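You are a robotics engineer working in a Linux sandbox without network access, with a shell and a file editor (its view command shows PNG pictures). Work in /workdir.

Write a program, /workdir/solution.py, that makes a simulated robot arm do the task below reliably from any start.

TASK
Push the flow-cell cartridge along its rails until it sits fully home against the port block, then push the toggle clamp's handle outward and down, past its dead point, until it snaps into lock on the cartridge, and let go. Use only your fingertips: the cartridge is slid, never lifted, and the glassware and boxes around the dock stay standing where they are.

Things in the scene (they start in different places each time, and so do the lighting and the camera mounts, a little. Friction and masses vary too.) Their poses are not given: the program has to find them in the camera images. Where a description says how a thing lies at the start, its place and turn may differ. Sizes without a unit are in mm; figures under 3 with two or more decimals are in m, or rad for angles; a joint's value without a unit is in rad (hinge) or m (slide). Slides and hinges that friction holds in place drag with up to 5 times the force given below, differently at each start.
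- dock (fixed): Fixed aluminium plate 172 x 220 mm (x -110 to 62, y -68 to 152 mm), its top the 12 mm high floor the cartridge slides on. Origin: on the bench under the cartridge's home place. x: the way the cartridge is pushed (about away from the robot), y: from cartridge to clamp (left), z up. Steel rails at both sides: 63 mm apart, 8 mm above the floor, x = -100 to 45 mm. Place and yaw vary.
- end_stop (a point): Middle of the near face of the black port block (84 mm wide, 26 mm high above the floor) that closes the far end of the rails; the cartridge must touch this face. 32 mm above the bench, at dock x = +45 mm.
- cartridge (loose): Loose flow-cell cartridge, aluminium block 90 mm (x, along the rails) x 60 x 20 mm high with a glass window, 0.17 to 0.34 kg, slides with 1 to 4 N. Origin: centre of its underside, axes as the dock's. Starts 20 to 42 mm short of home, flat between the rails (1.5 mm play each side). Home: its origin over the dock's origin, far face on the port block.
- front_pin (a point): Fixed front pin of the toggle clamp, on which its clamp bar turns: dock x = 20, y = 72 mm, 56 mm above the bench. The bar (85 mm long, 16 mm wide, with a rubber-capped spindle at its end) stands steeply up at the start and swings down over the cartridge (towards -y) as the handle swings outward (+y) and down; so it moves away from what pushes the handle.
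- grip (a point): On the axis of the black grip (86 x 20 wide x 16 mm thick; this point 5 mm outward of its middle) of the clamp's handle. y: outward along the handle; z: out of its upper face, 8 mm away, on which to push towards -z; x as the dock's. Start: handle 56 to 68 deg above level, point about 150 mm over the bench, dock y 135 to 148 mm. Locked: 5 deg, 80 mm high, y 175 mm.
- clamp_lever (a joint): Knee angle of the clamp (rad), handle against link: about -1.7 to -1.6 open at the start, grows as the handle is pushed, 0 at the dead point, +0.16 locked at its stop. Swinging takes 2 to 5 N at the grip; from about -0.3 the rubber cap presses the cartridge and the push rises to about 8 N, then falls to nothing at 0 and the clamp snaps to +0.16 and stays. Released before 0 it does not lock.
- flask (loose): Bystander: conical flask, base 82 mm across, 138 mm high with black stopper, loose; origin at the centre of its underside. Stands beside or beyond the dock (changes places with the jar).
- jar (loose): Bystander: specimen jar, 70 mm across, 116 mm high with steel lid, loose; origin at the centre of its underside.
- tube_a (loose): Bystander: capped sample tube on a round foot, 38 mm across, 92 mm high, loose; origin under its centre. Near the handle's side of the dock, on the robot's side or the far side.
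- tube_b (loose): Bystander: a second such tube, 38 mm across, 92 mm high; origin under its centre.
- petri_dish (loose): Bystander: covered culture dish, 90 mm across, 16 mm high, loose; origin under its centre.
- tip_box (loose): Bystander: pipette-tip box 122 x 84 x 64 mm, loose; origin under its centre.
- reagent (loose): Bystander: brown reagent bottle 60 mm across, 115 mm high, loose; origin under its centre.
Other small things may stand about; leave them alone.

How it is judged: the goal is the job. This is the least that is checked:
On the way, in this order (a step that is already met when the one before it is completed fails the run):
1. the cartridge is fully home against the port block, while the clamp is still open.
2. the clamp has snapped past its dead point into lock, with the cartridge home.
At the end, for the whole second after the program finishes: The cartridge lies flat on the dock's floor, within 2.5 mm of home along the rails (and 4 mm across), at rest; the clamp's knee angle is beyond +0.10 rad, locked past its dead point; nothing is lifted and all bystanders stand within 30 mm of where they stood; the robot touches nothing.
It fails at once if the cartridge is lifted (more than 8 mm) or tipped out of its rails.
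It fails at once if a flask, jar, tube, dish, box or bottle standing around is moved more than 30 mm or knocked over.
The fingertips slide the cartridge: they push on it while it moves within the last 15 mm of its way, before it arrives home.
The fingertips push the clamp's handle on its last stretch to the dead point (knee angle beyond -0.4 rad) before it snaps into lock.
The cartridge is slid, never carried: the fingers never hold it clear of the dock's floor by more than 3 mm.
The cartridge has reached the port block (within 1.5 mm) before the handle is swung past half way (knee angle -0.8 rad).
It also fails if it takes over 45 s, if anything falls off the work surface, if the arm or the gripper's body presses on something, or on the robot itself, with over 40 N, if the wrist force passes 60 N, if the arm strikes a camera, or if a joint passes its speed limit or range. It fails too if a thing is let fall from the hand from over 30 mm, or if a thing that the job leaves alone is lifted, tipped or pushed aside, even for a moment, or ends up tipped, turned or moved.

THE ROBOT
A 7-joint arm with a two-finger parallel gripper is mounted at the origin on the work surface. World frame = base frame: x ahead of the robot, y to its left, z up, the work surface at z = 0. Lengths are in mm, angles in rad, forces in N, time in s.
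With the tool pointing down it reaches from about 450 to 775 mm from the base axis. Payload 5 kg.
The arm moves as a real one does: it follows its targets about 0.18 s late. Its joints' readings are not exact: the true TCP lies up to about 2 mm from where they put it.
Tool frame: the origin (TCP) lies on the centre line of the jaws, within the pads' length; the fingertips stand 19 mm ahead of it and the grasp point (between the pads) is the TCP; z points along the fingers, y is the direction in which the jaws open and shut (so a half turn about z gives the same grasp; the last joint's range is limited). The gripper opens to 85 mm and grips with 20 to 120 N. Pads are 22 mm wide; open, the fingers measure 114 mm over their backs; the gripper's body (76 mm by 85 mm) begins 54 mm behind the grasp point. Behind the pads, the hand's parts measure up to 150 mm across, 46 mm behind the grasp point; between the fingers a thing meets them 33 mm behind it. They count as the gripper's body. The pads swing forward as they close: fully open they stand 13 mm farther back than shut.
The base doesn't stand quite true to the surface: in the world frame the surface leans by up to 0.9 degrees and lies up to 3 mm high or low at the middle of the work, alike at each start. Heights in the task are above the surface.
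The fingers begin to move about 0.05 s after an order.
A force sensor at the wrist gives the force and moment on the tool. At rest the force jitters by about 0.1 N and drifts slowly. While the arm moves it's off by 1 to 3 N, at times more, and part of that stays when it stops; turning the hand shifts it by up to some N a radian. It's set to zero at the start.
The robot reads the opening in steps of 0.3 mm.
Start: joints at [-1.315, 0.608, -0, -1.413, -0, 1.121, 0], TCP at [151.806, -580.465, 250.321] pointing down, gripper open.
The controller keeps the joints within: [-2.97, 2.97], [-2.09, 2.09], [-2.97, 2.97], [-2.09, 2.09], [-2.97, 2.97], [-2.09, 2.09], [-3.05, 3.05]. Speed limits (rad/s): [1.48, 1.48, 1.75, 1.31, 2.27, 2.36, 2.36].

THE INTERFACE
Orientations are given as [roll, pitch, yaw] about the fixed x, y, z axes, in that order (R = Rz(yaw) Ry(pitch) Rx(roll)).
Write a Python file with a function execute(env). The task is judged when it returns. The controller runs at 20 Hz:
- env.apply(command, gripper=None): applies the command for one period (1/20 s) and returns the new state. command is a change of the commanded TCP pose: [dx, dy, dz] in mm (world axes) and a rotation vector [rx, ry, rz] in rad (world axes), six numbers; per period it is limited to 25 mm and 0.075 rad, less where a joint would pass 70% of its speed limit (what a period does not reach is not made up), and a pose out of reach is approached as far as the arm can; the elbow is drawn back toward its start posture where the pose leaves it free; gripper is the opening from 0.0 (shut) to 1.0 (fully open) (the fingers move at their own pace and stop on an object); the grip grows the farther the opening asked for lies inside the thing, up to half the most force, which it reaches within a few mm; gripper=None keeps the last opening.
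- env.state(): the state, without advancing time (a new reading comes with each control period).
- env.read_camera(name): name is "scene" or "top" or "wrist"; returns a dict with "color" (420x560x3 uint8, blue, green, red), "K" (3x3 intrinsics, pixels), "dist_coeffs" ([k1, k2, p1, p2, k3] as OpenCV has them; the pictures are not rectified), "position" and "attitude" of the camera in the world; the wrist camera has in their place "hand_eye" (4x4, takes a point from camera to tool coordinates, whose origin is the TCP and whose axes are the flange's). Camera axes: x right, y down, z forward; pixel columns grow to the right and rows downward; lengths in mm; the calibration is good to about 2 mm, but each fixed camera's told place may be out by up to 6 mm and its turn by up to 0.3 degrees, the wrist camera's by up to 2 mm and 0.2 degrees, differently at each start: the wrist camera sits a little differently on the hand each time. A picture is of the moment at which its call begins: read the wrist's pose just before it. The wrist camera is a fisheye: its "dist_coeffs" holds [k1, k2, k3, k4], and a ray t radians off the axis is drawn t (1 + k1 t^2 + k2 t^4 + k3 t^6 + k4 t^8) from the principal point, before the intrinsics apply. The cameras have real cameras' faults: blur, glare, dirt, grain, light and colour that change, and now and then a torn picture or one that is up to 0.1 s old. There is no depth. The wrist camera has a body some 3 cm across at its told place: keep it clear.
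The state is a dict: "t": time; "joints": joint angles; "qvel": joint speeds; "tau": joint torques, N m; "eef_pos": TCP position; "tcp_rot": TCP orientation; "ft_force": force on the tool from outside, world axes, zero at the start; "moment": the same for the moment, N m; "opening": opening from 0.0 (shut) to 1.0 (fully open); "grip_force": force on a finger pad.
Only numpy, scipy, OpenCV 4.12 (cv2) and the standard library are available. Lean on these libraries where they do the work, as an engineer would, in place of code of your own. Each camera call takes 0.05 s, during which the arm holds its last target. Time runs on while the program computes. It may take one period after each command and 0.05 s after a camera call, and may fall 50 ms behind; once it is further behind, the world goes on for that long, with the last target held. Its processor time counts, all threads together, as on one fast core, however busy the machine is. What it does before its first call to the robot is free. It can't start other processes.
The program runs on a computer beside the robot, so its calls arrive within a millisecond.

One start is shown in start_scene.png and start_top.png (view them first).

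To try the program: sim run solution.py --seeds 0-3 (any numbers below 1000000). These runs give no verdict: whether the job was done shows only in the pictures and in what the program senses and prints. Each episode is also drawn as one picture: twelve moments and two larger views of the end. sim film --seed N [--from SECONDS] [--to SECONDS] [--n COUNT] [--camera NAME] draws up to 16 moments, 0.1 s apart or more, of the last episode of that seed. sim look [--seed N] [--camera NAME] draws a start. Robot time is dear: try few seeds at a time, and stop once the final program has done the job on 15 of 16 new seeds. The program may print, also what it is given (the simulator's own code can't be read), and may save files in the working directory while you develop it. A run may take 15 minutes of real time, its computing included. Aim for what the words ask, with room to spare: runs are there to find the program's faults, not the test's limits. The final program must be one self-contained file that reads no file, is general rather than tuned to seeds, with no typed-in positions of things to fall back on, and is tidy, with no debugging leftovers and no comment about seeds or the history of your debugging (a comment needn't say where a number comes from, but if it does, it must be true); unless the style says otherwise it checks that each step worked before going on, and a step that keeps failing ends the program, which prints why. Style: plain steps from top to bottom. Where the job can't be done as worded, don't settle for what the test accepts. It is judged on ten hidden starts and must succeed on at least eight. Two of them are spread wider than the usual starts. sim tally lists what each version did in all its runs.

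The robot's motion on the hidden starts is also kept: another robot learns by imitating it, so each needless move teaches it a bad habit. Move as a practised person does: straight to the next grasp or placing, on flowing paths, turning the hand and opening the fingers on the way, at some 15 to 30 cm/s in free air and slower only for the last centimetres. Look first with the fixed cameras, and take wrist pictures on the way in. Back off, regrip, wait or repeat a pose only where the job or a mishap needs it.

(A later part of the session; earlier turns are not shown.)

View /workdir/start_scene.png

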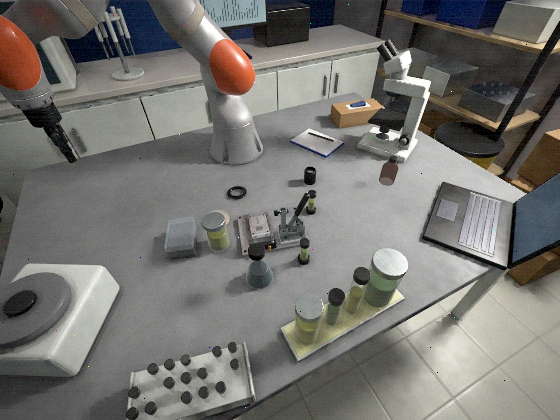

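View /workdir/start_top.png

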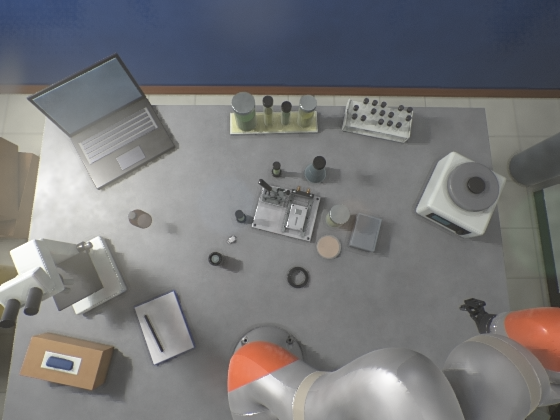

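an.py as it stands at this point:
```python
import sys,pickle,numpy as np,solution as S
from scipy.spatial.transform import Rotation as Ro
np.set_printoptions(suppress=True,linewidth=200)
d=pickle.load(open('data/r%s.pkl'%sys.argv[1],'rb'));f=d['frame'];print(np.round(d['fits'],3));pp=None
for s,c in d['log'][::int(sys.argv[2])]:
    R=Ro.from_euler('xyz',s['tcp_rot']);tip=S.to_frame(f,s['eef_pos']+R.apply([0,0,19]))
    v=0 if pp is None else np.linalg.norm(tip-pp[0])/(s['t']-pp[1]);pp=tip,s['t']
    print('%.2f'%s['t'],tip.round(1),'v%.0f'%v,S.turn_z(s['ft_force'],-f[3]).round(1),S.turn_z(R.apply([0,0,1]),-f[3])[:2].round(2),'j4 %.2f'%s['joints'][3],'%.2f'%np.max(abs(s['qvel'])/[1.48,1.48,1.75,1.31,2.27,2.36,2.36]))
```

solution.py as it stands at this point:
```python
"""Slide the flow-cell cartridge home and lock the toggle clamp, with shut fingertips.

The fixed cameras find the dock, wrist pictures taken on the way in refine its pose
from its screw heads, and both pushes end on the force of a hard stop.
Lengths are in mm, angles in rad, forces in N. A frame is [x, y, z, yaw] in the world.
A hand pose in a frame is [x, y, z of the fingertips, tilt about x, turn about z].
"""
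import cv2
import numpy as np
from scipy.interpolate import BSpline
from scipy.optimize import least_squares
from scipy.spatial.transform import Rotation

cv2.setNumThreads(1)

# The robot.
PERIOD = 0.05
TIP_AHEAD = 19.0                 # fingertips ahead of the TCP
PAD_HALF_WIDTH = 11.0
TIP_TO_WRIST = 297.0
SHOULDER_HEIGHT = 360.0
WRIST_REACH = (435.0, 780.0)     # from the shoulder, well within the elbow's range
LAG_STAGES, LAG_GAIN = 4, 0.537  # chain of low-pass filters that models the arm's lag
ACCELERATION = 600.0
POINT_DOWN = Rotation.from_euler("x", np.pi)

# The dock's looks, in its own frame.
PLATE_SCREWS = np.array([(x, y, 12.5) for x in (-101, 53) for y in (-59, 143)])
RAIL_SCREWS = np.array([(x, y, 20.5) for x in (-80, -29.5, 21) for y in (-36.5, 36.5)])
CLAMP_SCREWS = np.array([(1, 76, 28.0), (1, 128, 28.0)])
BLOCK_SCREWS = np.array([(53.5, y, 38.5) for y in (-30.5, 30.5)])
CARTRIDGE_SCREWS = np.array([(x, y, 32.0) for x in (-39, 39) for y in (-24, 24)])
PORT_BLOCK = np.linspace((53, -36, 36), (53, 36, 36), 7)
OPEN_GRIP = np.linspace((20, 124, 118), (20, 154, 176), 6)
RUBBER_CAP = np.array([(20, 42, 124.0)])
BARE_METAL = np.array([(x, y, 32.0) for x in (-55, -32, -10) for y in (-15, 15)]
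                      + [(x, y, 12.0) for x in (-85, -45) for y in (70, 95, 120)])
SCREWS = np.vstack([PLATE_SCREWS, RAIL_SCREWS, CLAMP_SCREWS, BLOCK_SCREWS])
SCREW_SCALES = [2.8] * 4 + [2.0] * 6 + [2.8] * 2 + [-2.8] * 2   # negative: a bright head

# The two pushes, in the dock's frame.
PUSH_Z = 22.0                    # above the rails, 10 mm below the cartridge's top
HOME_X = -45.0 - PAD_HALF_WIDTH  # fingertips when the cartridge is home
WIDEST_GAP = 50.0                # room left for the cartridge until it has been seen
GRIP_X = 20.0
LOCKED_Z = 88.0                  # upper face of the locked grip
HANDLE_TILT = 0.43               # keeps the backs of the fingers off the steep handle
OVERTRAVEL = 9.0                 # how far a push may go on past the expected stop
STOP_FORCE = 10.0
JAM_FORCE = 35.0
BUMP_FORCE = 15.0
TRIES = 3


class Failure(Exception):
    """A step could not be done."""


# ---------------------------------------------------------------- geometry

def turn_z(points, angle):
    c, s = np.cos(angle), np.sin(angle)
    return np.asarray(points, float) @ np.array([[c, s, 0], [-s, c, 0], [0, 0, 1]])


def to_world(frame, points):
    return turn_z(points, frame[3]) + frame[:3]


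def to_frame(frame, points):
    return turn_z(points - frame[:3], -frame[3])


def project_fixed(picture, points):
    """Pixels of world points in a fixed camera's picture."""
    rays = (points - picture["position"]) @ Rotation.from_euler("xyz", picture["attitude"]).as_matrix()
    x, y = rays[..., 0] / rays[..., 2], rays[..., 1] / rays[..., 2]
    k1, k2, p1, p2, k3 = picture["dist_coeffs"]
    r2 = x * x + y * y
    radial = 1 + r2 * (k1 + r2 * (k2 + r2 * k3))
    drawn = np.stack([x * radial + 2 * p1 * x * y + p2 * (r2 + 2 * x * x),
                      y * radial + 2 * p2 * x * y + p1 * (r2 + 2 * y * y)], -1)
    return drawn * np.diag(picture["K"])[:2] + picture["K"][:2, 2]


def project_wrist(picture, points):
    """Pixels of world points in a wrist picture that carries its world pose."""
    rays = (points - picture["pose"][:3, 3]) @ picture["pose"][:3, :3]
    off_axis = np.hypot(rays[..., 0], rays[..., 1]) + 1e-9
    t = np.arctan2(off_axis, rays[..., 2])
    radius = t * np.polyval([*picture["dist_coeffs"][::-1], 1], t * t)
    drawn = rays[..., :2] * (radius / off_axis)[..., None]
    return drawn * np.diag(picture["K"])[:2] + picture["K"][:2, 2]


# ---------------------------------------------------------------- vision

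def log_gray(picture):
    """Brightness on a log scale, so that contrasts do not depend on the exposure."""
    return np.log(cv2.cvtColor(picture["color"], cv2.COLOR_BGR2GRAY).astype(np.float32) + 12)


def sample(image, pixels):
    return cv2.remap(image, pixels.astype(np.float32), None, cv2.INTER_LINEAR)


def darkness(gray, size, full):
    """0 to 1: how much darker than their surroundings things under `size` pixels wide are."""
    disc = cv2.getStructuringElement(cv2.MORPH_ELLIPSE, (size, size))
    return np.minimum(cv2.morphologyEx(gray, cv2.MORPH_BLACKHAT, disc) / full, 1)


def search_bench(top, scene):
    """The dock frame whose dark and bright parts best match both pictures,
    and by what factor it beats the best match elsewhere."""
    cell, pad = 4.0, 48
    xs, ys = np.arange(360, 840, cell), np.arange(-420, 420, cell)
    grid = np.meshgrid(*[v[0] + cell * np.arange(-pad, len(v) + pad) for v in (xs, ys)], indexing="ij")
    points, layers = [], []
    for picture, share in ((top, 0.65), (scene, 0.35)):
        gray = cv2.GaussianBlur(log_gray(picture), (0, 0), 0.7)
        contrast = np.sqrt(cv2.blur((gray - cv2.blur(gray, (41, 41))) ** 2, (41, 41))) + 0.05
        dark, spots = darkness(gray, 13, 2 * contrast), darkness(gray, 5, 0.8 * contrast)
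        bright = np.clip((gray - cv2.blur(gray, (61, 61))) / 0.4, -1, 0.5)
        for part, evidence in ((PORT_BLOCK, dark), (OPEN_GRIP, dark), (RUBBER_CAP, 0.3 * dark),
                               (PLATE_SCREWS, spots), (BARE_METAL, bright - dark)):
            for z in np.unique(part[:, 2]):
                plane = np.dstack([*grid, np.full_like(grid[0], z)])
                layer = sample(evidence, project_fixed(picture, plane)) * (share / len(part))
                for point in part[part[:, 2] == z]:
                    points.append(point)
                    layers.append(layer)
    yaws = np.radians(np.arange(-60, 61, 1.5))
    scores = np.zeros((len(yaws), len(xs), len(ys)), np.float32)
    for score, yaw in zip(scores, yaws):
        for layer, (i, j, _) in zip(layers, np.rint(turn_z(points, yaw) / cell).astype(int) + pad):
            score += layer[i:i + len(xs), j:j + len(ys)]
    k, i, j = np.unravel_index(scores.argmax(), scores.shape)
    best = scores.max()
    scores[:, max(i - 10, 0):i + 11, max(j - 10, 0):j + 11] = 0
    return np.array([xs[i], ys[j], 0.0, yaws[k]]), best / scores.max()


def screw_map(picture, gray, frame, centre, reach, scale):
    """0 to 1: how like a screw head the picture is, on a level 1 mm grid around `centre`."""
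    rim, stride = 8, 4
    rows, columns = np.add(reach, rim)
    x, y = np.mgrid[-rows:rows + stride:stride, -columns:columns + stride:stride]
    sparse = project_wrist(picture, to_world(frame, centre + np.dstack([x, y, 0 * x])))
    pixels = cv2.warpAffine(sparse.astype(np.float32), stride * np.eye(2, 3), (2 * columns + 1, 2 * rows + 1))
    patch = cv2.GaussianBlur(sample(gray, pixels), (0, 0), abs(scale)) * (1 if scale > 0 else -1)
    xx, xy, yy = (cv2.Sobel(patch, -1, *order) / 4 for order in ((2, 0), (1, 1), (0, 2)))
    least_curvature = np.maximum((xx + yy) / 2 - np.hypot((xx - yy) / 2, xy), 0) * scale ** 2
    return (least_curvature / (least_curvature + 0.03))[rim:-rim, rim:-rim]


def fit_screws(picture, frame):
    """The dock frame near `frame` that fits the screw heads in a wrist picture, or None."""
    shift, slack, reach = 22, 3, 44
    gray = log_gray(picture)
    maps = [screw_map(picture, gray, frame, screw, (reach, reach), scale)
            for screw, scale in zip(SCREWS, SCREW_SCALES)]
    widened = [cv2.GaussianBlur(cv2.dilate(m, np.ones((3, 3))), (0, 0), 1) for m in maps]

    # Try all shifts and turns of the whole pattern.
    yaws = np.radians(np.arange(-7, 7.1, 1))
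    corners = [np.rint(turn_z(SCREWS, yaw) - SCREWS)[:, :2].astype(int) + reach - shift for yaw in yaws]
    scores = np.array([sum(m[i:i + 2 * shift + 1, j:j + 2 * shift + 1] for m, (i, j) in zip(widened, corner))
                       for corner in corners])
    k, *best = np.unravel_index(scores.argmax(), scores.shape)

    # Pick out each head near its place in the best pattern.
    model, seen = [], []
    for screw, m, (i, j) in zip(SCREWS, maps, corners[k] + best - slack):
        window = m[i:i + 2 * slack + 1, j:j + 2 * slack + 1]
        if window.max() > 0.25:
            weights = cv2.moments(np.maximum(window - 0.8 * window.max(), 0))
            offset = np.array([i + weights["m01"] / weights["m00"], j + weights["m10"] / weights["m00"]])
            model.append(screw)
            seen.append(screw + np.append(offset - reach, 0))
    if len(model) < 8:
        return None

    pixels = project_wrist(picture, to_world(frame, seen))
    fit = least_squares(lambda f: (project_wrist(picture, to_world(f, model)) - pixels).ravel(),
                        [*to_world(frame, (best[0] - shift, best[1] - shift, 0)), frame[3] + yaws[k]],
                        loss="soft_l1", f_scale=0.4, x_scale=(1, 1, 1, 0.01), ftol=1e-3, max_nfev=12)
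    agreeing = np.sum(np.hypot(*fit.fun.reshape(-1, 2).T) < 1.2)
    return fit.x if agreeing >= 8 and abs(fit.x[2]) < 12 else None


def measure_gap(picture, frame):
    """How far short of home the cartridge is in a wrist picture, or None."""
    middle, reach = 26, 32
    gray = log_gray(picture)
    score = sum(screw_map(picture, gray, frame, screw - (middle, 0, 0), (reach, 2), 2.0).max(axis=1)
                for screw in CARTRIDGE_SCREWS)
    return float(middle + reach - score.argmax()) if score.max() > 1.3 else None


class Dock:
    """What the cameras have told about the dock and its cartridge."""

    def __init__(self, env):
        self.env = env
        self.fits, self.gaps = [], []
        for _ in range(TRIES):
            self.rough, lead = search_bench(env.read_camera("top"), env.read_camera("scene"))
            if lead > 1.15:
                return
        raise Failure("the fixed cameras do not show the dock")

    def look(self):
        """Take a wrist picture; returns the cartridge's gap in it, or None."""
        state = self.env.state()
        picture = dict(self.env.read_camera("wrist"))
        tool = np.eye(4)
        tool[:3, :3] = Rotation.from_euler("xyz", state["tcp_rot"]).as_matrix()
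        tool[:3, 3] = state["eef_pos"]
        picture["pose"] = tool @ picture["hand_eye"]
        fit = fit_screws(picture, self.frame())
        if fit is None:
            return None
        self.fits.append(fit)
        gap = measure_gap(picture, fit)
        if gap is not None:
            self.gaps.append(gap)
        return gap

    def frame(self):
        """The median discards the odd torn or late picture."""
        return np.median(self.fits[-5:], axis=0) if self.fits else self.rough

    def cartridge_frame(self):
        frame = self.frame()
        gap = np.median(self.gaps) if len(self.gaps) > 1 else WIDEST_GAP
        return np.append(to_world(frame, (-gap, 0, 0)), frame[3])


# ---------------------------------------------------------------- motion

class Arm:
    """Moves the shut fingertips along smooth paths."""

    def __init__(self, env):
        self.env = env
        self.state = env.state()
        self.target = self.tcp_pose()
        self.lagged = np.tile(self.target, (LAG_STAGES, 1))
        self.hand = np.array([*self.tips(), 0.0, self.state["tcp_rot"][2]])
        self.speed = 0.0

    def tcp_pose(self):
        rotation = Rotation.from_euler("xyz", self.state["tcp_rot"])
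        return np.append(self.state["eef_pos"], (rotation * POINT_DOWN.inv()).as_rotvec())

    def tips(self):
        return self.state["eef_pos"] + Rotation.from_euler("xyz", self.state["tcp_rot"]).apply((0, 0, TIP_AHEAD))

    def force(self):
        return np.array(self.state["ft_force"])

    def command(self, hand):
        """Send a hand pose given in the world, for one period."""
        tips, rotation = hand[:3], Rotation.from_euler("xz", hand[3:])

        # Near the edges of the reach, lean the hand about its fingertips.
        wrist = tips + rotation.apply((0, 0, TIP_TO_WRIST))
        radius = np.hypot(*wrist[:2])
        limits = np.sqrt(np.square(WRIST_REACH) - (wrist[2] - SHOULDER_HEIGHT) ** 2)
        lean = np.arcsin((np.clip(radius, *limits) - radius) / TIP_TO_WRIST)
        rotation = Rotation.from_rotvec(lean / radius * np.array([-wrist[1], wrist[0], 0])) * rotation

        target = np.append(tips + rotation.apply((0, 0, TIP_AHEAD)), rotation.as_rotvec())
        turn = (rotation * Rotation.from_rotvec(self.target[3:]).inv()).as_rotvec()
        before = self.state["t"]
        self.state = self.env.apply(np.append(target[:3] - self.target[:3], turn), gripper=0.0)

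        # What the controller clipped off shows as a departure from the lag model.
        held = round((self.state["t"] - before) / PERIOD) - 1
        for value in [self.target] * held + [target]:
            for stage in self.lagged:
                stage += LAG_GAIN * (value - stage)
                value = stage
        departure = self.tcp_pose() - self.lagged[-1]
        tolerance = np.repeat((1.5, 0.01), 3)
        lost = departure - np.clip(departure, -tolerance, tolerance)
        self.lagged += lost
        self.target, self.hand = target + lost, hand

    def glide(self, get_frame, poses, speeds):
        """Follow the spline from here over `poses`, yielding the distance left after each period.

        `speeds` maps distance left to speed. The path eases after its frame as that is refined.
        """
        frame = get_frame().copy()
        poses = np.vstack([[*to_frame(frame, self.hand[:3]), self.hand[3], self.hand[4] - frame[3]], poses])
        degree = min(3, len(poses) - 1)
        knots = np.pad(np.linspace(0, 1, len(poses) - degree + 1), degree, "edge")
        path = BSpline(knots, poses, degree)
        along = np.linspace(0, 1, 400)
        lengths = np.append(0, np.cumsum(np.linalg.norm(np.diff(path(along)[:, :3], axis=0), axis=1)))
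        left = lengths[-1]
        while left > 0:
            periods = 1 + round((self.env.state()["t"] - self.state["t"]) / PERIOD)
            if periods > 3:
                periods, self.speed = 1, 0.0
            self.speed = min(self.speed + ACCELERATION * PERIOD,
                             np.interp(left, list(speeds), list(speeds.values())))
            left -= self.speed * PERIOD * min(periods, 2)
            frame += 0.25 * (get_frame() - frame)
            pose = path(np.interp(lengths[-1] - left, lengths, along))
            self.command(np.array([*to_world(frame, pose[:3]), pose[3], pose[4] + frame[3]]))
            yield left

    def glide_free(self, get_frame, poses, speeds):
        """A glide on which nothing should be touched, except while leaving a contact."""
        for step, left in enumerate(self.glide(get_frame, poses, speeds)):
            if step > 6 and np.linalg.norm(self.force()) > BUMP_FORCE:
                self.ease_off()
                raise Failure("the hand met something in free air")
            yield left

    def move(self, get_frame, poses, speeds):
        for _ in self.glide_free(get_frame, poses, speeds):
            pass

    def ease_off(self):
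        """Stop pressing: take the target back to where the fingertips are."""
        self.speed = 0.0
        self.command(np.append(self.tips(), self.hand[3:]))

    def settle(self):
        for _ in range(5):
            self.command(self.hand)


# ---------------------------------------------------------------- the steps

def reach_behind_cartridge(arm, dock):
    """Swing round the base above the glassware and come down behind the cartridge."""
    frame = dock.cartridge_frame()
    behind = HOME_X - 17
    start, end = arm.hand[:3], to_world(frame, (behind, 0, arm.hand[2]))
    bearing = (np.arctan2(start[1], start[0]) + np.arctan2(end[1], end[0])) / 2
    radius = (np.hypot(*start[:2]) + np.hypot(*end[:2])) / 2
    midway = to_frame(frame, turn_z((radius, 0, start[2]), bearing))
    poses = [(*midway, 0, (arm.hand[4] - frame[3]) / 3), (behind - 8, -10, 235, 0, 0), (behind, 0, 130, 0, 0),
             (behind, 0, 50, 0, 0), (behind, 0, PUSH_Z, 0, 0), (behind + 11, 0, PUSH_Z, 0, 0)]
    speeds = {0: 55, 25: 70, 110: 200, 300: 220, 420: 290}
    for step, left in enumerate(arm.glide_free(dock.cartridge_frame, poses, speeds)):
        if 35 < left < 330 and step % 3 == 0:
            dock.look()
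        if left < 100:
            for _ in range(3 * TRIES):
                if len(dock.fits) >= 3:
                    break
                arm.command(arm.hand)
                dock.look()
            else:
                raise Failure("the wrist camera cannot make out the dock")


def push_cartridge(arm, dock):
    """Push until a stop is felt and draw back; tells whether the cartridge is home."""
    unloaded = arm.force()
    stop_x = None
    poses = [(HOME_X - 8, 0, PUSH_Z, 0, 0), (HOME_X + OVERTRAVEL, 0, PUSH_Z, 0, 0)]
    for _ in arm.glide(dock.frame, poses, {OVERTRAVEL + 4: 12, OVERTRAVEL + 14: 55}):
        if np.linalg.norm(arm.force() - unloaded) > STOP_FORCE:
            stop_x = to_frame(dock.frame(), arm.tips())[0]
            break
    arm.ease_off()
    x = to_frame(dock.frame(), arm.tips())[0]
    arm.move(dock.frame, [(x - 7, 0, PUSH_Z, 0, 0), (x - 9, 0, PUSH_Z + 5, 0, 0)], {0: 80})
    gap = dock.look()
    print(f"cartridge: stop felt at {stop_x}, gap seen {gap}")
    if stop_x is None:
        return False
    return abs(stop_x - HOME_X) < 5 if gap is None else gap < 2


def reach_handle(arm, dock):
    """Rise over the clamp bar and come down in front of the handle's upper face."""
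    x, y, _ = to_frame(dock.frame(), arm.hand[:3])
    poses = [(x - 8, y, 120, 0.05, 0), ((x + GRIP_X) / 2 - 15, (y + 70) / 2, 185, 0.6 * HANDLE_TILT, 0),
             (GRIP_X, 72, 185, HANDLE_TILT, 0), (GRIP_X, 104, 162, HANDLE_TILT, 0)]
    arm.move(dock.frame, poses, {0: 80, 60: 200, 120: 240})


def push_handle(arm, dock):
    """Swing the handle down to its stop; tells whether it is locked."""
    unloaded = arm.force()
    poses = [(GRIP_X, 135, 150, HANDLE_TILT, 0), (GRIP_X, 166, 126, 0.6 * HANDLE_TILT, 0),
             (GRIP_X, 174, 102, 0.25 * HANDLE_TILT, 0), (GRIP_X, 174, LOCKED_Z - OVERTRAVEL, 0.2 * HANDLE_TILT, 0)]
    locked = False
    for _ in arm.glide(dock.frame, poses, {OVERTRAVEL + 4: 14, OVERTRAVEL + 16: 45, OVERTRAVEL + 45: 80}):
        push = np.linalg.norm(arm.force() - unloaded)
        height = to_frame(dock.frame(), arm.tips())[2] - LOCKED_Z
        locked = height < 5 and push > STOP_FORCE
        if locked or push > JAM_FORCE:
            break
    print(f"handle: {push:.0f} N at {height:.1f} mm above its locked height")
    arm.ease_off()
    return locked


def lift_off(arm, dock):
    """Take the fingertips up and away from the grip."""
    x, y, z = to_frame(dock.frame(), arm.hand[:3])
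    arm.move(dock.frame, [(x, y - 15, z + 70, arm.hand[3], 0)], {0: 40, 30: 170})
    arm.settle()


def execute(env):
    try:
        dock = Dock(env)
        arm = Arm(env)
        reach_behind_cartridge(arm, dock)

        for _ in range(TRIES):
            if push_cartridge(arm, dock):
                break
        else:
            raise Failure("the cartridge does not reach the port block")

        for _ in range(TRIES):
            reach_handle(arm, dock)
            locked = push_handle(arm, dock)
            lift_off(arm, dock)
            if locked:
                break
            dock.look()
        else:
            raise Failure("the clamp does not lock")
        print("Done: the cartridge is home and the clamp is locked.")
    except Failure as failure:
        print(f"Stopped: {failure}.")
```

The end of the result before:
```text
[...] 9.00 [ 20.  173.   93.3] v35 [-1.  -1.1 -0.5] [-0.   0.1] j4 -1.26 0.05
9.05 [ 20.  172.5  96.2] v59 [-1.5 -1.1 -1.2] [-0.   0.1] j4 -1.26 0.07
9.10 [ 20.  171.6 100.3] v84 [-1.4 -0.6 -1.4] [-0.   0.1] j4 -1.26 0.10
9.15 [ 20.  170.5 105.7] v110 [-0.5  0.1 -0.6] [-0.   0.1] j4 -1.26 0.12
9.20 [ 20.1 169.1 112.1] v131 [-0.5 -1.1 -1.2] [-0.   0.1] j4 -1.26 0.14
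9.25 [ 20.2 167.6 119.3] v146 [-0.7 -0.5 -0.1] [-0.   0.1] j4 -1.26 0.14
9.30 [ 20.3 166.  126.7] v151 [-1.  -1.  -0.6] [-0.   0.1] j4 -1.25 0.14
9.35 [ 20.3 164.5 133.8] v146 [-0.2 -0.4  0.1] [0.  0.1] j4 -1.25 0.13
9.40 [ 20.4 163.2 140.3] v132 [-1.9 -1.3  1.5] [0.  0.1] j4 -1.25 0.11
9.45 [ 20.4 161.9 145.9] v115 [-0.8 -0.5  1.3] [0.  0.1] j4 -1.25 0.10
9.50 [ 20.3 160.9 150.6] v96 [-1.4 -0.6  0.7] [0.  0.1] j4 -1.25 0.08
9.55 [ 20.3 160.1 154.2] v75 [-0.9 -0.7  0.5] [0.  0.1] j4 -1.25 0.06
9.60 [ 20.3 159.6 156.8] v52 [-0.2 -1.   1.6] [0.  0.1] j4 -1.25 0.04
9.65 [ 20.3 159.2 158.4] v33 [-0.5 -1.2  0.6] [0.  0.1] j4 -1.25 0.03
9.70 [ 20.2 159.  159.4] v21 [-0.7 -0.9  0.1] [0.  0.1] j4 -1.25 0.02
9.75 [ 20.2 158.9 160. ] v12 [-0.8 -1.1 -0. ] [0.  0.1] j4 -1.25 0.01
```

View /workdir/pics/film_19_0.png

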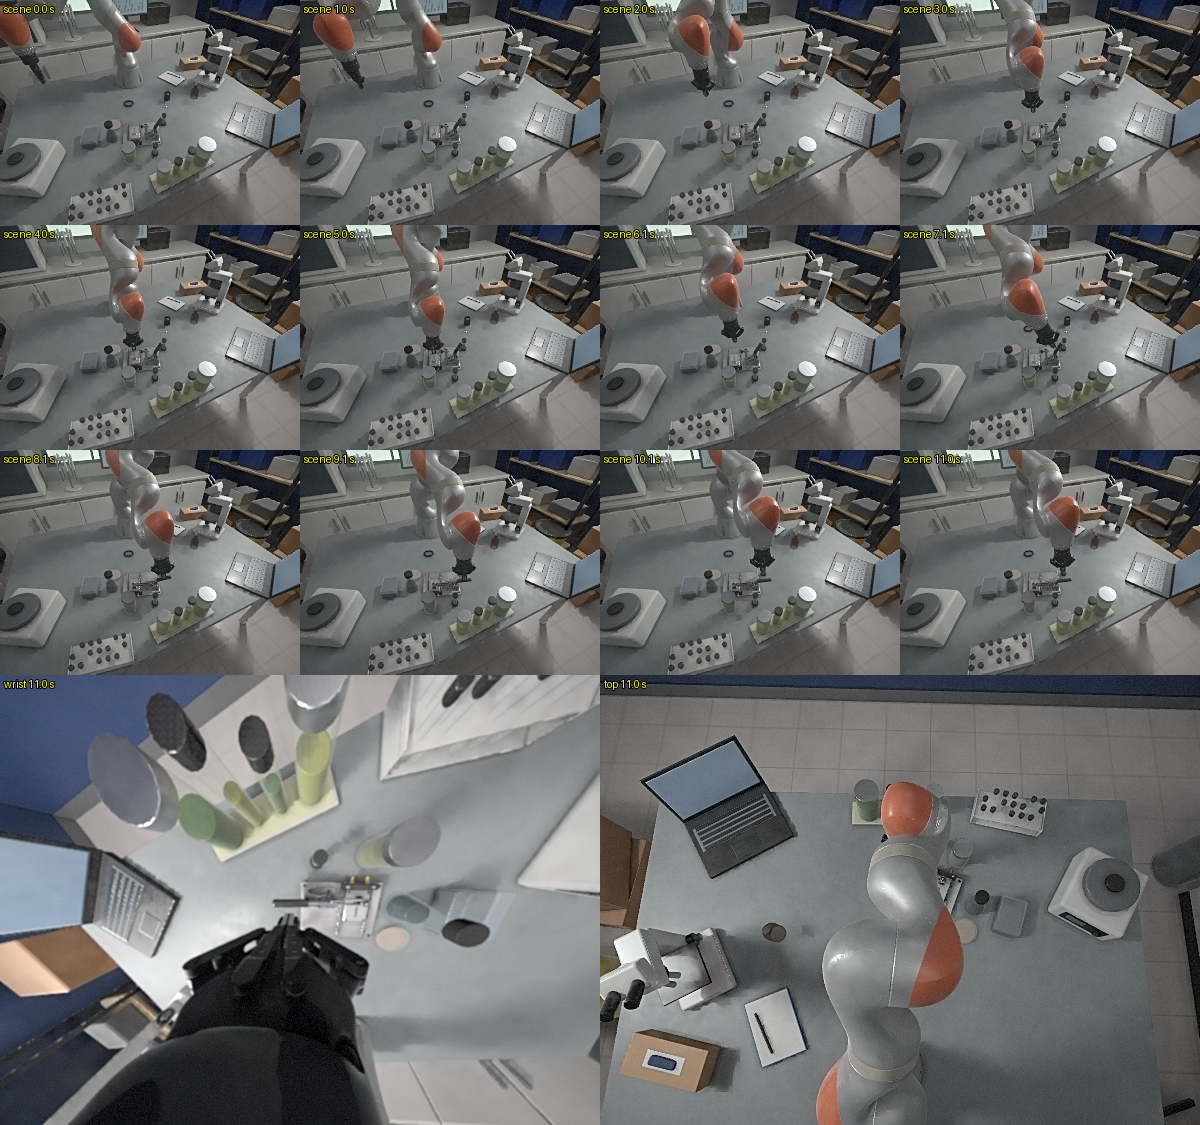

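```bash
cd /workdir; python3 - <<'E'
s=open('solution.py').read()
def rep(a,b):
    global s
    assert s.count(a)==1,a
    s=s.replace(a,b)
rep('''PUSH_Z = 22.0                    # above the rails, 10 mm below the cartridge's top''','''PUSH_Z = 23.0                    # above the rails, 9 mm below the cartridge's top''')
rep('''WIDEST_GAP = 50.0                # room left for the cartridge until it has been seen
''','''USUAL_GAP = 31.0                 # the approach aims for this until the cartridge has been seen
WIDEST_GAP = 50.0                # and leaves this much room if it is never seen
''')
rep('''def log_gray(picture):''','''def steady_picture(env, name):
    """The median of three pictures from a fixed camera: less grain and no tears."""
    pictures = [env.read_camera(name) for _ in range(3)]
    return dict(pictures[0], color=np.sort([p["color"] for p in pictures], axis=0)[1])


def log_gray(picture):''')
rep('search_bench(env.read_camera("top"), env.read_camera("scene"))','search_bench(steady_picture(env, "top"), steady_picture(env, "scene"))')
rep('''        self.fits, self.gaps = [], []
''','''        self.fits, self.gaps = [], []
        self.assumed_gap = USUAL_GAP
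''')
rep("if len(self.gaps) > 1 else WIDEST_GAP","if len(self.gaps) > 1 else self.assumed_gap")
rep('''        if left < 100:
''','''        if left < 100:
            dock.assumed_gap = WIDEST_GAP
''')
rep("(behind - 8, -10, 235, 0, 0)","(behind, -10, 235, 0, 0)")
rep('''    print(f"cartridge: stop felt at {stop_x}, gap seen {gap}")
    if stop_x is None:
        return False
''','''    if stop_x is None:
        print("Cartridge: no stop felt.")
        return False
    print(f"Cartridge: stop felt {stop_x - HOME_X:+.1f} mm from where expected; gap seen: {gap}.")
''')
rep('''    x, y, _ = to_frame(dock.frame(), arm.hand[:3])
    poses = [(x - 8, y, 120, 0.05, 0), ((x + GRIP_X) / 2 - 15, (y + 70) / 2, 185, 0.6 * HANDLE_TILT, 0),
             (GRIP_X, 72, 185, HANDLE_TILT, 0), (GRIP_X, 104, 162, HANDLE_TILT, 0)]
    arm.move(dock.frame, poses, {0: 80, 60: 200, 120: 240})
''','''    x, y, z = to_frame(dock.frame(), arm.hand[:3])
    if z < LOCKED_Z:
        climb = [(x - 8, y, 120, 0.05, 0), (-38, 35, 190, 0.6 * HANDLE_TILT, 0)]
    else:
        climb = [(x, y - 30, 190, 0.6 * HANDLE_TILT, 0)]
    poses = climb + [(GRIP_X, 72, 187, HANDLE_TILT, 0), (GRIP_X, 104, 162, HANDLE_TILT, 0)]
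    arm.move(dock.frame, poses, {0: 80, 60: 200, 120: 240})
''')
a=s.index('    locked = False\n');b=s.index('def lift_off')
s=s[:a]+'''    speeds = {OVERTRAVEL + 6: 14, OVERTRAVEL + 18: 45, OVERTRAVEL + 45: 80}
    slackest = np.inf
    for _ in arm.glide(dock.frame, poses, speeds):
        push = np.linalg.norm(arm.force() - unloaded)
        height = to_frame(dock.frame(), arm.tips())[2] - LOCKED_Z
        # Towards the dead point the push only falls, so a new rise is the stop beyond it.
        if height < 12:
            slackest = min(slackest, push)
        stopped = push > slackest + STOP_FORCE
        if stopped or push > JAM_FORCE:
            break
    arm.ease_off()
    print(f"Handle: push ended with {push:.0f} N, {height:+.1f} mm from the locked height.")
    return stopped and abs(height) < 8


'''+s[b:]
open('solution.py','w').write(s)
E
cat solution.py wrap.txt > dev.py; sim run dev.py --seeds 1,8,11
```

```text
seed 1: ran (12.51 s, 0.06 s of it while the program computed)
  peaks (forces smoothed over 0.04 s; joint_speed as a share of its limit): {'wrist_N': 20.64, 'joint_speed': 0.44}
  printed:
    Cartridge: stop felt +2.3 mm from where expected; gap seen: -1.0.
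    Handle: push ended with 16 N, +1.8 mm from the locked height.
    Done: the cartridge is home and the clamp is locked.
    key 604_136 rough [6.04e+02 1.36e+02 0.00e+00 3.40e-01] fit [6.01658e+02 1.30374e+02 1.92000e+00 3.45000e-01] gaps [35.0, 35.0, 35.0, 35.0, 35.0, 35.0, 35.0, 35.0, -1.0] 9 of 13
seed 8: ran (11.65 s, 0.05 s of it while the program computed)
  peaks (forces smoothed over 0.04 s; joint_speed as a share of its limit): {'wrist_N': 18.28, 'joint_speed': 0.38}
  printed:
    Cartridge: stop felt +1.5 mm from where expected; gap seen: -1.0.
    Handle: push ended with 13 N, +2.2 mm from the locked height.
    Done: the cartridge is home and the clamp is locked.
    key 468_24 rough [4.68e+02 2.40e+01 0.00e+00 2.36e-01] fit [ 4.63602e+02  2.46230e+01 -3.90000e-02  2.27000e-01] gaps [23.0, 22.0, 22.0, 22.0, 23.0, 23.0, 23.0, 22.0, -1.0] 9 of 13
seed 11: ran (12.32 s, 0.12 s of it while the program computed)
  peaks (forces smoothed over 0.04 s; joint_speed as a share of its limit): {'wrist_N': 24.76, 'joint_speed': 0.35}
  printed:
    Cartridge: stop felt +3.2 mm from where expected; gap seen: -1.0.
    Handle: push ended with 20 N, +3.4 mm from the locked height.
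    Done: the cartridge is home and the clamp is locked.
    key 532_24 rough [ 5.32e+02  2.40e+01  0.00e+00 -3.40e-01] fit [ 5.31645e+02  2.50260e+01 -1.49900e+00 -3.43000e-01] gaps [39.0, 38.0, 38.0, 38.0, 38.0, 38.0, 38.0, -1.0] 9 of 13
seed 1 drawn, picture: /workdir/pics/film_22_1.png
seed 8 drawn, picture: /workdir/pics/film_22_8.png
seed 11 drawn, picture: /workdir/pics/film_22_11.png
3 run
```

```bash
cd /workdir; python3 an.py 468_24 2 | sed -n '1,9p;24,200p'; python3 an.py 532_24 1 | tail -62|head -50; sim film --seed 8 --from 3.4 --to 7 --n 12 --camera wrist
```

View /workdir/pics/film_22_8.png

```text
[[467.153  27.676  -2.402   0.229]
 [466.08   27.489  -2.296   0.228]
 [465.24   26.393  -1.077   0.228]
 [464.46   25.727  -0.225   0.23 ]
 [464.027  24.991  -0.605   0.227]
 [463.796  24.59   -0.18    0.227]
 [463.602  24.479  -0.039   0.227]
 [463.533  24.623   0.347   0.227]
 [463.187  24.887   0.271   0.231]]
1.80 [-217.5 -307.6  231.2] v290 [1.7 0.7 1. ] [0. 0.] j4 -1.87 0.26
1.90 [-200.  -284.5  230.9] v290 [ 1.5 -0.4 -0.5] [0. 0.] j4 -1.90 0.27
2.00 [-183.5 -260.6  230.6] v290 [ 1.2  0.6 -0.5] [0. 0.] j4 -1.92 0.28
2.10 [-168.4 -236.3  230. ] v286 [ 1.6  1.3 -2.1] [0. 0.] j4 -1.95 0.27
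2.20 [-155.2 -212.1  229.3] v276 [ 1.7 -0.4  0.6] [0. 0.] j4 -1.97 0.28
2.30 [-143.9 -188.5  228.3] v262 [ 1.9 -0.3  0.8] [0. 0.] j4 -1.99 0.29
2.45 [-131.1 -155.9  226.3] v234 [ 1.3 -0.1 -0.3] [-0.01  0.01] j4 -2.01 0.24
2.55 [-124.6 -134.3  224. ] v227 [ 0.9 -0.2 -0.3] [-0.03  0.02] j4 -2.02 0.32
2.70 [-116.7 -101.9  219.1] v225 [ 0.8 -1.1  0.2] [-0.06  0.03] j4 -2.02 0.32
2.85 [-107.9  -69.3  211.6] v231 [ 0.5 -1.3  0. ] [-0.09  0.04] j4 -2.02 0.28
2.95 [-102.9  -49.6  204. ] v217 [ 2.2 -0.2 -0.4] [-0.11  0.04] j4 -2.02 0.34
3.10 [-97.  -24.4 187.6] v204 [ 0.7 -1.3  2.6] [-0.13  0.04] j4 -2.02 0.30
3.25 [-93.8  -8.3 162.5] v200 [ 1.6  1.1 -0.4] [-0.16  0.04] j4 -2.02 0.27
3.35 [-92.8  -3.5 143.7] v194 [ 2.6  0.4 -0.8] [-0.18  0.04] j4 -2.02 0.35
3.50 [-92.6  -0.3 115.9] v187 [0.8 0.4 0.1] [-0.19  0.04] j4 -2.02 0.29
3.65 [-93.3   0.7  90.6] v169 [ 1.8 -0.2  0.5] [-0.2   0.04] j4 -2.02 0.20
3.75 [-93.7   0.7  76.7] v138 [ 1.7 -0.7 -0.2] [-0.21  0.05] j4 -2.02 0.22
3.90 [-94.4   0.6  59.8] v113 [ 2.3 -0.4 -0.2] [-0.21  0.05] j4 -2.02 0.16
4.00 [-94.7   0.4  49.9] v99 [ 1.   0.1 -0.5] [-0.21  0.05] j4 -2.02 0.14
4.10 [-94.5   0.3  41.6] v83 [ 1.2  0.5 -0.9] [-0.21  0.05] j4 -2.02 0.11
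4.20 [-93.6   0.2  34.5] v71 [ 0.3  0.2 -0.5] [-0.2   0.04] j4 -2.02 0.09
4.30 [-91.4   0.1  28.7] v62 [ 1.3 -0.1 -0.5] [-0.19  0.04] j4 -2.02 0.09
4.40 [-87.5   0.1  25.2] v53 [ 1.2  0.5 -0.2] [-0.18  0.04] j4 -2.02 0.09
4.50 [-82.6   0.   23.7] v51 [ 1.3 -0.4 -0.2] [-0.16  0.04] j4 -2.02 0.08
4.60 [-77.4   0.   23.1] v52 [1.3 0.2 0.7] [-0.15  0.03] j4 -2.02 0.08
4.70 [-72.   -0.   22.9] v54 [ 0.9  1.1 -0.3] [-0.13  0.03] j4 -2.02 0.07
4.80 [-67.3   0.   22.8] v47 [ 1.2  0.6 -0.8] [-0.12  0.02] j4 -2.02 0.06
4.90 [-63.8   0.   22.8] v35 [1.3 0.2 0. ] [-0.1   0.02] j4 -2.02 0.05
5.00 [-61.4   0.   22.8] v24 [ 0.5  0.4 -0.4] [-0.1   0.02] j4 -2.02 0.03
5.10 [-59.7   0.   22.8] v17 [ 0.7  0.2 -0.3] [-0.09  0.02] j4 -2.02 0.03
5.20 [-58.3  -0.   22.8] v14 [ 0.9  0.3 -0.2] [-0.09  0.02] j4 -2.02 0.03
5.30 [-57.   -0.   22.8] v13 [ 0.8 -0.1 -0.6] [-0.08  0.02] j4 -2.02 0.03
5.40 [-55.8  -0.   22.8] v12 [ 0.3 -0.2 -0.5] [-0.08  0.02] j4 -2.02 0.03
5.50 [-54.7   0.   22.8] v11 [-2.2  1.1 -0.7] [-0.07  0.01] j4 -2.02 0.04
5.60 [-54.3   0.   22.7] v4 [-10.9   0.9   3.4] [-0.07  0.01] j4 -2.03 0.03
5.70 [-54.4   0.   22.7] v1 [-12.    0.5   6. ] [-0.07  0.01] j4 -2.03 0.02
5.80 [-55.1   0.   22.9] v8 [ 2.5  0.9 -0.5] [-0.08  0.01] j4 -2.02 0.04
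5.95 [-60.2   0.   25.6] v38 [ 1.9  0.3 -0.8] [-0.09  0.02] j4 -2.02 0.07
6.05 [-62.6   0.1  32.4] v72 [-0.1 -0.8 -1.8] [-0.1   0.02] j4 -2.02 0.15
6.15 [-63.9   0.3  45. ] v127 [ 1.6 -0.2 -1.7] [-0.11  0.03] j4 -2.02 0.22
6.25 [-64.5   1.1  62.6] v176 [ 0.6  0.4 -0.4] [-0.11  0.05] j4 -2.02 0.29
6.35 [-63.9   3.   83.7] v212 [ 3.   1.2 -1.1] [-0.1   0.07] j4 -2.02 0.33
6.45 [-61.6   6.6 106.1] v228 [ 1.6 -0.   0.2] [-0.08  0.1 ] j4 -2.02 0.33
6.55 [-56.6  12.5 128. ] v232 [ 1.4 -0.6  0.1] [-0.05  0.13] j4 -2.02 0.29
6.65 [-48.2  20.9 147.5] v228 [-0.5  0.3  1.8] [-0.03  0.17] j4 -2.01 0.29
6.75 [-36.1  31.3 162.9] v222 [1.  0.6 1.4] [-0.01  0.23] j4 -1.98 0.30
6.85 [-21.6  43.2 173.3] v214 [-0.5 -0.3  1.4] [-0.    0.28] j4 -1.94 0.33
6.95 [ -7.1  56.1 178.4] v201 [1.7 0.3 2.5] [-0.    0.33] j4 -1.90 0.27
7.05 [  4.7  69.  178.4] v175 [ 3.1  0.7 -0.1] [-0.    0.37] j4 -1.87 0.19
7.15 [ 12.5  80.9 174.9] v147 [1.9 0.1 0.7] [0.   0.39] j4 -1.85 0.14
7.25 [ 16.8  91.2 169.9] v122 [ 1.3 -0.  -1.6] [0.   0.41] j4 -1.85 0.11
7.35 [ 18.8  99.1 165.3] v93 [ 1.1 -0.1 -1.3] [0.   0.41] j4 -1.85 0.11
7.45 [ 19.5 106.3 161.6] v81 [ 1.2  0.2 -0.7] [0.   0.41] j4 -1.85 0.12
7.55 [ 19.8 113.5 158.1] v80 [ 1.4 -0.1  0.3] [-0.    0.41] j4 -1.86 0.15
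7.65 [ 19.9 120.7 154.7] v80 [ 1.3  0.7 -0.4] [-0.    0.41] j4 -1.86 0.17
7.75 [ 19.9 127.8 151. ] v80 [2.  0.2 0.1] [-0.   0.4] j4 -1.87 0.20
7.85 [ 20.  134.6 147.1] v79 [ 1.1 -1.   6.5] [-0.    0.38] j4 -1.88 0.24
7.95 [ 20.  141.3 142.7] v80 [ 0.8 -0.7  3.8] [-0.    0.36] j4 -1.88 0.29
8.05 [ 20.  147.6 137.7] v80 [ 1.6 -4.4  0.2] [-0.    0.33] j4 -1.88 0.33
8.15 [ 19.9 153.3 132.3] v79 [ 0.6 -5.6  1.8] [-0.   0.3] j4 -1.89 0.37
8.25 [ 19.8 158.6 126.5] v78 [ 0.8 -4.1  1.2] [-0.    0.27] j4 -1.89 0.38
8.35 [ 19.8 163.  120.9] v72 [ 2.  -2.5  1.3] [-0.    0.23] j4 -1.89 0.36
8.45 [ 19.8 166.5 115.5] v64 [ 1.  -1.7  1.5] [-0.   0.2] j4 -1.89 0.31
8.55 [ 19.8 168.9 110.4] v56 [ 1.3 -3.3  2.7] [-0.    0.17] j4 -1.89 0.25
8.65 [ 19.9 170.5 105.9] v48 [ 1.1 -3.1  2.7] [-0.    0.15] j4 -1.89 0.19
8.75 [ 19.9 171.7 102. ] v40 [ 1.  -1.6  2.3] [-0.    0.14] j4 -1.89 0.14
8.85 [ 19.9 172.4  98.9] v32 [ 1.3 -1.5  1. ] [-0.    0.12] j4 -1.89 0.10
8.95 [ 19.9 172.9  96.5] v25 [ 1.9 -1.3  1.1] [-0.    0.12] j4 -1.89 0.07
9.05 [ 19.9 173.2  94.6] v19 [ 1.4 -0.3  0.7] [-0.    0.11] j4 -1.89 0.05
9.15 [ 19.9 173.4  93. ] v16 [1.4 0.4 0.8] [-0.    0.11] j4 -1.89 0.04
9.25 [ 19.9 173.6  91.5] v15 [0.7 1.2 0.4] [-0.   0.1] j4 -1.89 0.04
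9.35 [ 20.  173.7  90.2] v13 [ 0.4  1.  11.5] [0.  0.1] j4 -1.89 0.04
9.45 [ 20.1 173.8  89.5] v7 [-1.3 -0.1 19.2] [0.  0.1] j4 -1.88 0.02
9.55 [ 20.  173.6  90.9] v14 [ 0.3  1.9 -0.7] [0.  0.1] j4 -1.88 0.03
9.65 [ 19.8 172.5  95.6] v48 [ 0.7  0.2 -1. ] [-0.   0.1] j4 -1.88 0.10
9.75 [ 19.9 170.6 105. ] v97 [ 2.   0.2 -0.4] [-0.   0.1] j4 -1.88 0.16
9.85 [ 20.  167.6 118.5] v138 [ 1.7  0.3 -0.5] [-0.   0.1] j4 -1.88 0.19
9.95 [ 20.2 164.5 133. ] v148 [2.1 0.3 1.3] [0.  0.1] j4 -1.87 0.18
10.05 [ 20.2 162.  145. ] v123 [1.8 0.3 0.3] [0.  0.1] j4 -1.87 0.13
10.15 [ 20.2 160.2 153.4] v86 [ 1.4 -0.1  0.8] [0.  0.1] j4 -1.87 0.08
10.25 [ 20.1 159.3 157.6] v43 [2.  0.2 0.8] [0.  0.1] j4 -1.86 0.03
10.35 [ 20.  158.9 159.3] v17 [ 1.7  0.  -0. ] [0.  0.1] j4 -1.86 0.01
7.97 [ 17.3  90.1 170. ] v116 [0.4 1.2 0.2] [-0.    0.41] j4 -1.69 0.13
8.02 [ 18.5  94.2 167.5] v99 [ 0.  -0.  -0.3] [-0.    0.41] j4 -1.69 0.10
8.07 [ 19.2  97.9 165.4] v86 [ 0.2 -1.2  0. ] [-0.    0.41] j4 -1.68 0.10
8.12 [ 19.7 101.4 163.5] v81 [ 0.6 -0.9  0.5] [-0.    0.41] j4 -1.68 0.11
8.17 [ 20.  105.  161.7] v80 [ 1.  -0.5  0.1] [-0.    0.41] j4 -1.68 0.13
8.22 [ 20.1 108.5 160. ] v79 [ 0.3 -0.8  0.9] [-0.    0.41] j4 -1.67 0.14
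8.27 [ 20.3 112.1 158.3] v80 [ 0.6 -1.   0.3] [-0.    0.41] j4 -1.67 0.16
8.32 [ 20.3 115.7 156.6] v80 [ 0.5 -1.   0.4] [-0.    0.41] j4 -1.66 0.17
8.37 [ 20.4 119.3 154.9] v80 [ 0.1 -1.4  0.5] [-0.    0.41] j4 -1.66 0.19
8.42 [ 20.4 122.9 153.1] v80 [ 0.  -0.9  0.2] [-0.   0.4] j4 -1.65 0.20
8.47 [ 20.4 126.4 151.2] v80 [0.6 0.2 0. ] [-0.   0.4] j4 -1.65 0.22
8.52 [ 20.4 129.9 149.3] v79 [ 0.8 -3.9  8.9] [-0.    0.39] j4 -1.64 0.23
8.57 [ 20.5 133.3 147.3] v80 [ 0.3 -3.6  9.6] [-0.    0.38] j4 -1.63 0.25
8.62 [ 20.5 136.7 145.3] v80 [-0.3 -2.5  8.9] [-0.    0.37] j4 -1.62 0.27
8.67 [ 20.6 140.1 143.1] v80 [ 0.2 -1.6  8.7] [-0.    0.36] j4 -1.61 0.29
8.72 [ 20.6 143.4 140.7] v81 [-0.8 -0.3  8.2] [-0.    0.35] j4 -1.60 0.30
8.77 [ 20.5 146.5 138.2] v80 [-0.3 -3.7  5.6] [-0.    0.33] j4 -1.59 0.31
8.82 [ 20.4 149.1 135.3] v78 [  0.3 -10.9   2.1] [-0.    0.32] j4 -1.58 0.32
8.87 [ 20.4 151.6 132.4] v78 [  1.4 -11.2   3. ] [-0.   0.3] j4 -1.57 0.33
8.92 [ 20.4 154.4 129.5] v79 [  0.4 -11.6   3.4] [-0.    0.28] j4 -1.56 0.33
8.97 [ 20.4 157.  126.7] v78 [ 0.1 -9.1  2.7] [-0.    0.27] j4 -1.55 0.32
9.02 [ 20.3 159.6 123.8] v76 [ 0.4 -9.4  3.3] [-0.    0.25] j4 -1.53 0.31
9.07 [ 20.2 161.8 121. ] v72 [ 0.1 -7.5  4.1] [-0.    0.23] j4 -1.52 0.28
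9.12 [ 20.2 163.7 118.3] v67 [ 0.4 -7.9  3.5] [-0.    0.21] j4 -1.51 0.26
9.17 [ 20.2 165.4 115.6] v62 [ 0.8 -6.3  3.6] [-0.   0.2] j4 -1.50 0.23
9.22 [ 20.2 166.7 113.1] v58 [ 1.1 -6.5  4.5] [-0.    0.18] j4 -1.49 0.20
9.27 [ 20.2 167.8 110.6] v54 [ 0.3 -7.2  4.1] [-0.    0.17] j4 -1.48 0.18
9.32 [ 20.2 168.7 108.3] v50 [-0.2 -6.1  4.6] [-0.    0.16] j4 -1.47 0.15
9.37 [ 20.2 169.5 106.1] v46 [-0.4 -6.3  4. ] [-0.    0.15] j4 -1.47 0.13
9.42 [ 20.2 170.1 104. ] v43 [ 0.2 -5.5  4.3] [-0.    0.14] j4 -1.46 0.11
9.47 [ 20.2 170.6 102.2] v38 [ 0.2 -5.   3.1] [-0.    0.14] j4 -1.46 0.09
9.52 [ 20.2 171.1 100.6] v34 [ 0.4 -4.1  3.1] [-0.    0.13] j4 -1.45 0.08
9.57 [ 20.2 171.4  99.1] v30 [ 0.2 -4.2  3.2] [-0.    0.12] j4 -1.45 0.06
9.62 [ 20.2 171.7  97.8] v26 [-0.1 -3.7  3.1] [-0.    0.12] j4 -1.45 0.05
9.67 [ 20.2 171.9  96.6] v23 [ 0.4 -2.9  2.8] [-0.    0.12] j4 -1.44 0.04
9.72 [ 20.2 172.1  95.6] v20 [-0.  -2.6  2.7] [-0.    0.11] j4 -1.44 0.04
9.77 [ 20.2 172.2  94.8] v18 [ 0.1 -1.7  3. ] [-0.    0.11] j4 -1.44 0.03
9.82 [ 20.2 172.4  94. ] v16 [ 0.  -1.6  2.9] [-0.    0.11] j4 -1.44 0.03
9.87 [ 20.2 172.5  93.2] v15 [-0.3 -1.   3.4] [-0.    0.11] j4 -1.44 0.03
9.92 [ 20.2 172.6  92.5] v15 [-1.2 -1.8  5.5] [0.   0.11] j4 -1.44 0.02
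9.97 [ 20.3 172.7  91.9] v12 [-1.8 -2.9 13.1] [0.  0.1] j4 -1.44 0.02
10.02 [ 20.4 172.8  91.4] v10 [-2.5 -4.1 19.6] [0.  0.1] j4 -1.44 0.02
10.07 [ 20.5 172.9  90.9] v10 [-3.3 -4.9 25.5] [0.  0.1] j4 -1.43 0.02
10.12 [ 20.5 172.9  90.9] v2 [-3.5 -3.4 24.8] [0.  0.1] j4 -1.43 0.01
10.17 [ 20.5 172.7  91.4] v10 [-2.9 -0.1 15.2] [0.  0.1] j4 -1.43 0.01
10.22 [ 20.4 172.5  92.3] v19 [-0.4  2.3  2.4] [0.  0.1] j4 -1.43 0.03
10.27 [ 20.4 171.7  93.9] v36 [ 1.2 -0.1 -0.5] [-0.   0.1] j4 -1.43 0.05
10.32 [ 20.4 170.9  96.8] v59 [ 1.1  0.2 -1.3] [-0.   0.1] j4 -1.43 0.08
10.37 [ 20.4 170.  100.9] v85 [-0.1  0.  -2. ] [-0.   0.1] j4 -1.44 0.11
10.42 [ 20.4 168.8 106.3] v110 [-0.5  0.5 -0.3] [-0.   0.1] j4 -1.44 0.14
picture: /workdir/pics/part_0_8.png
```

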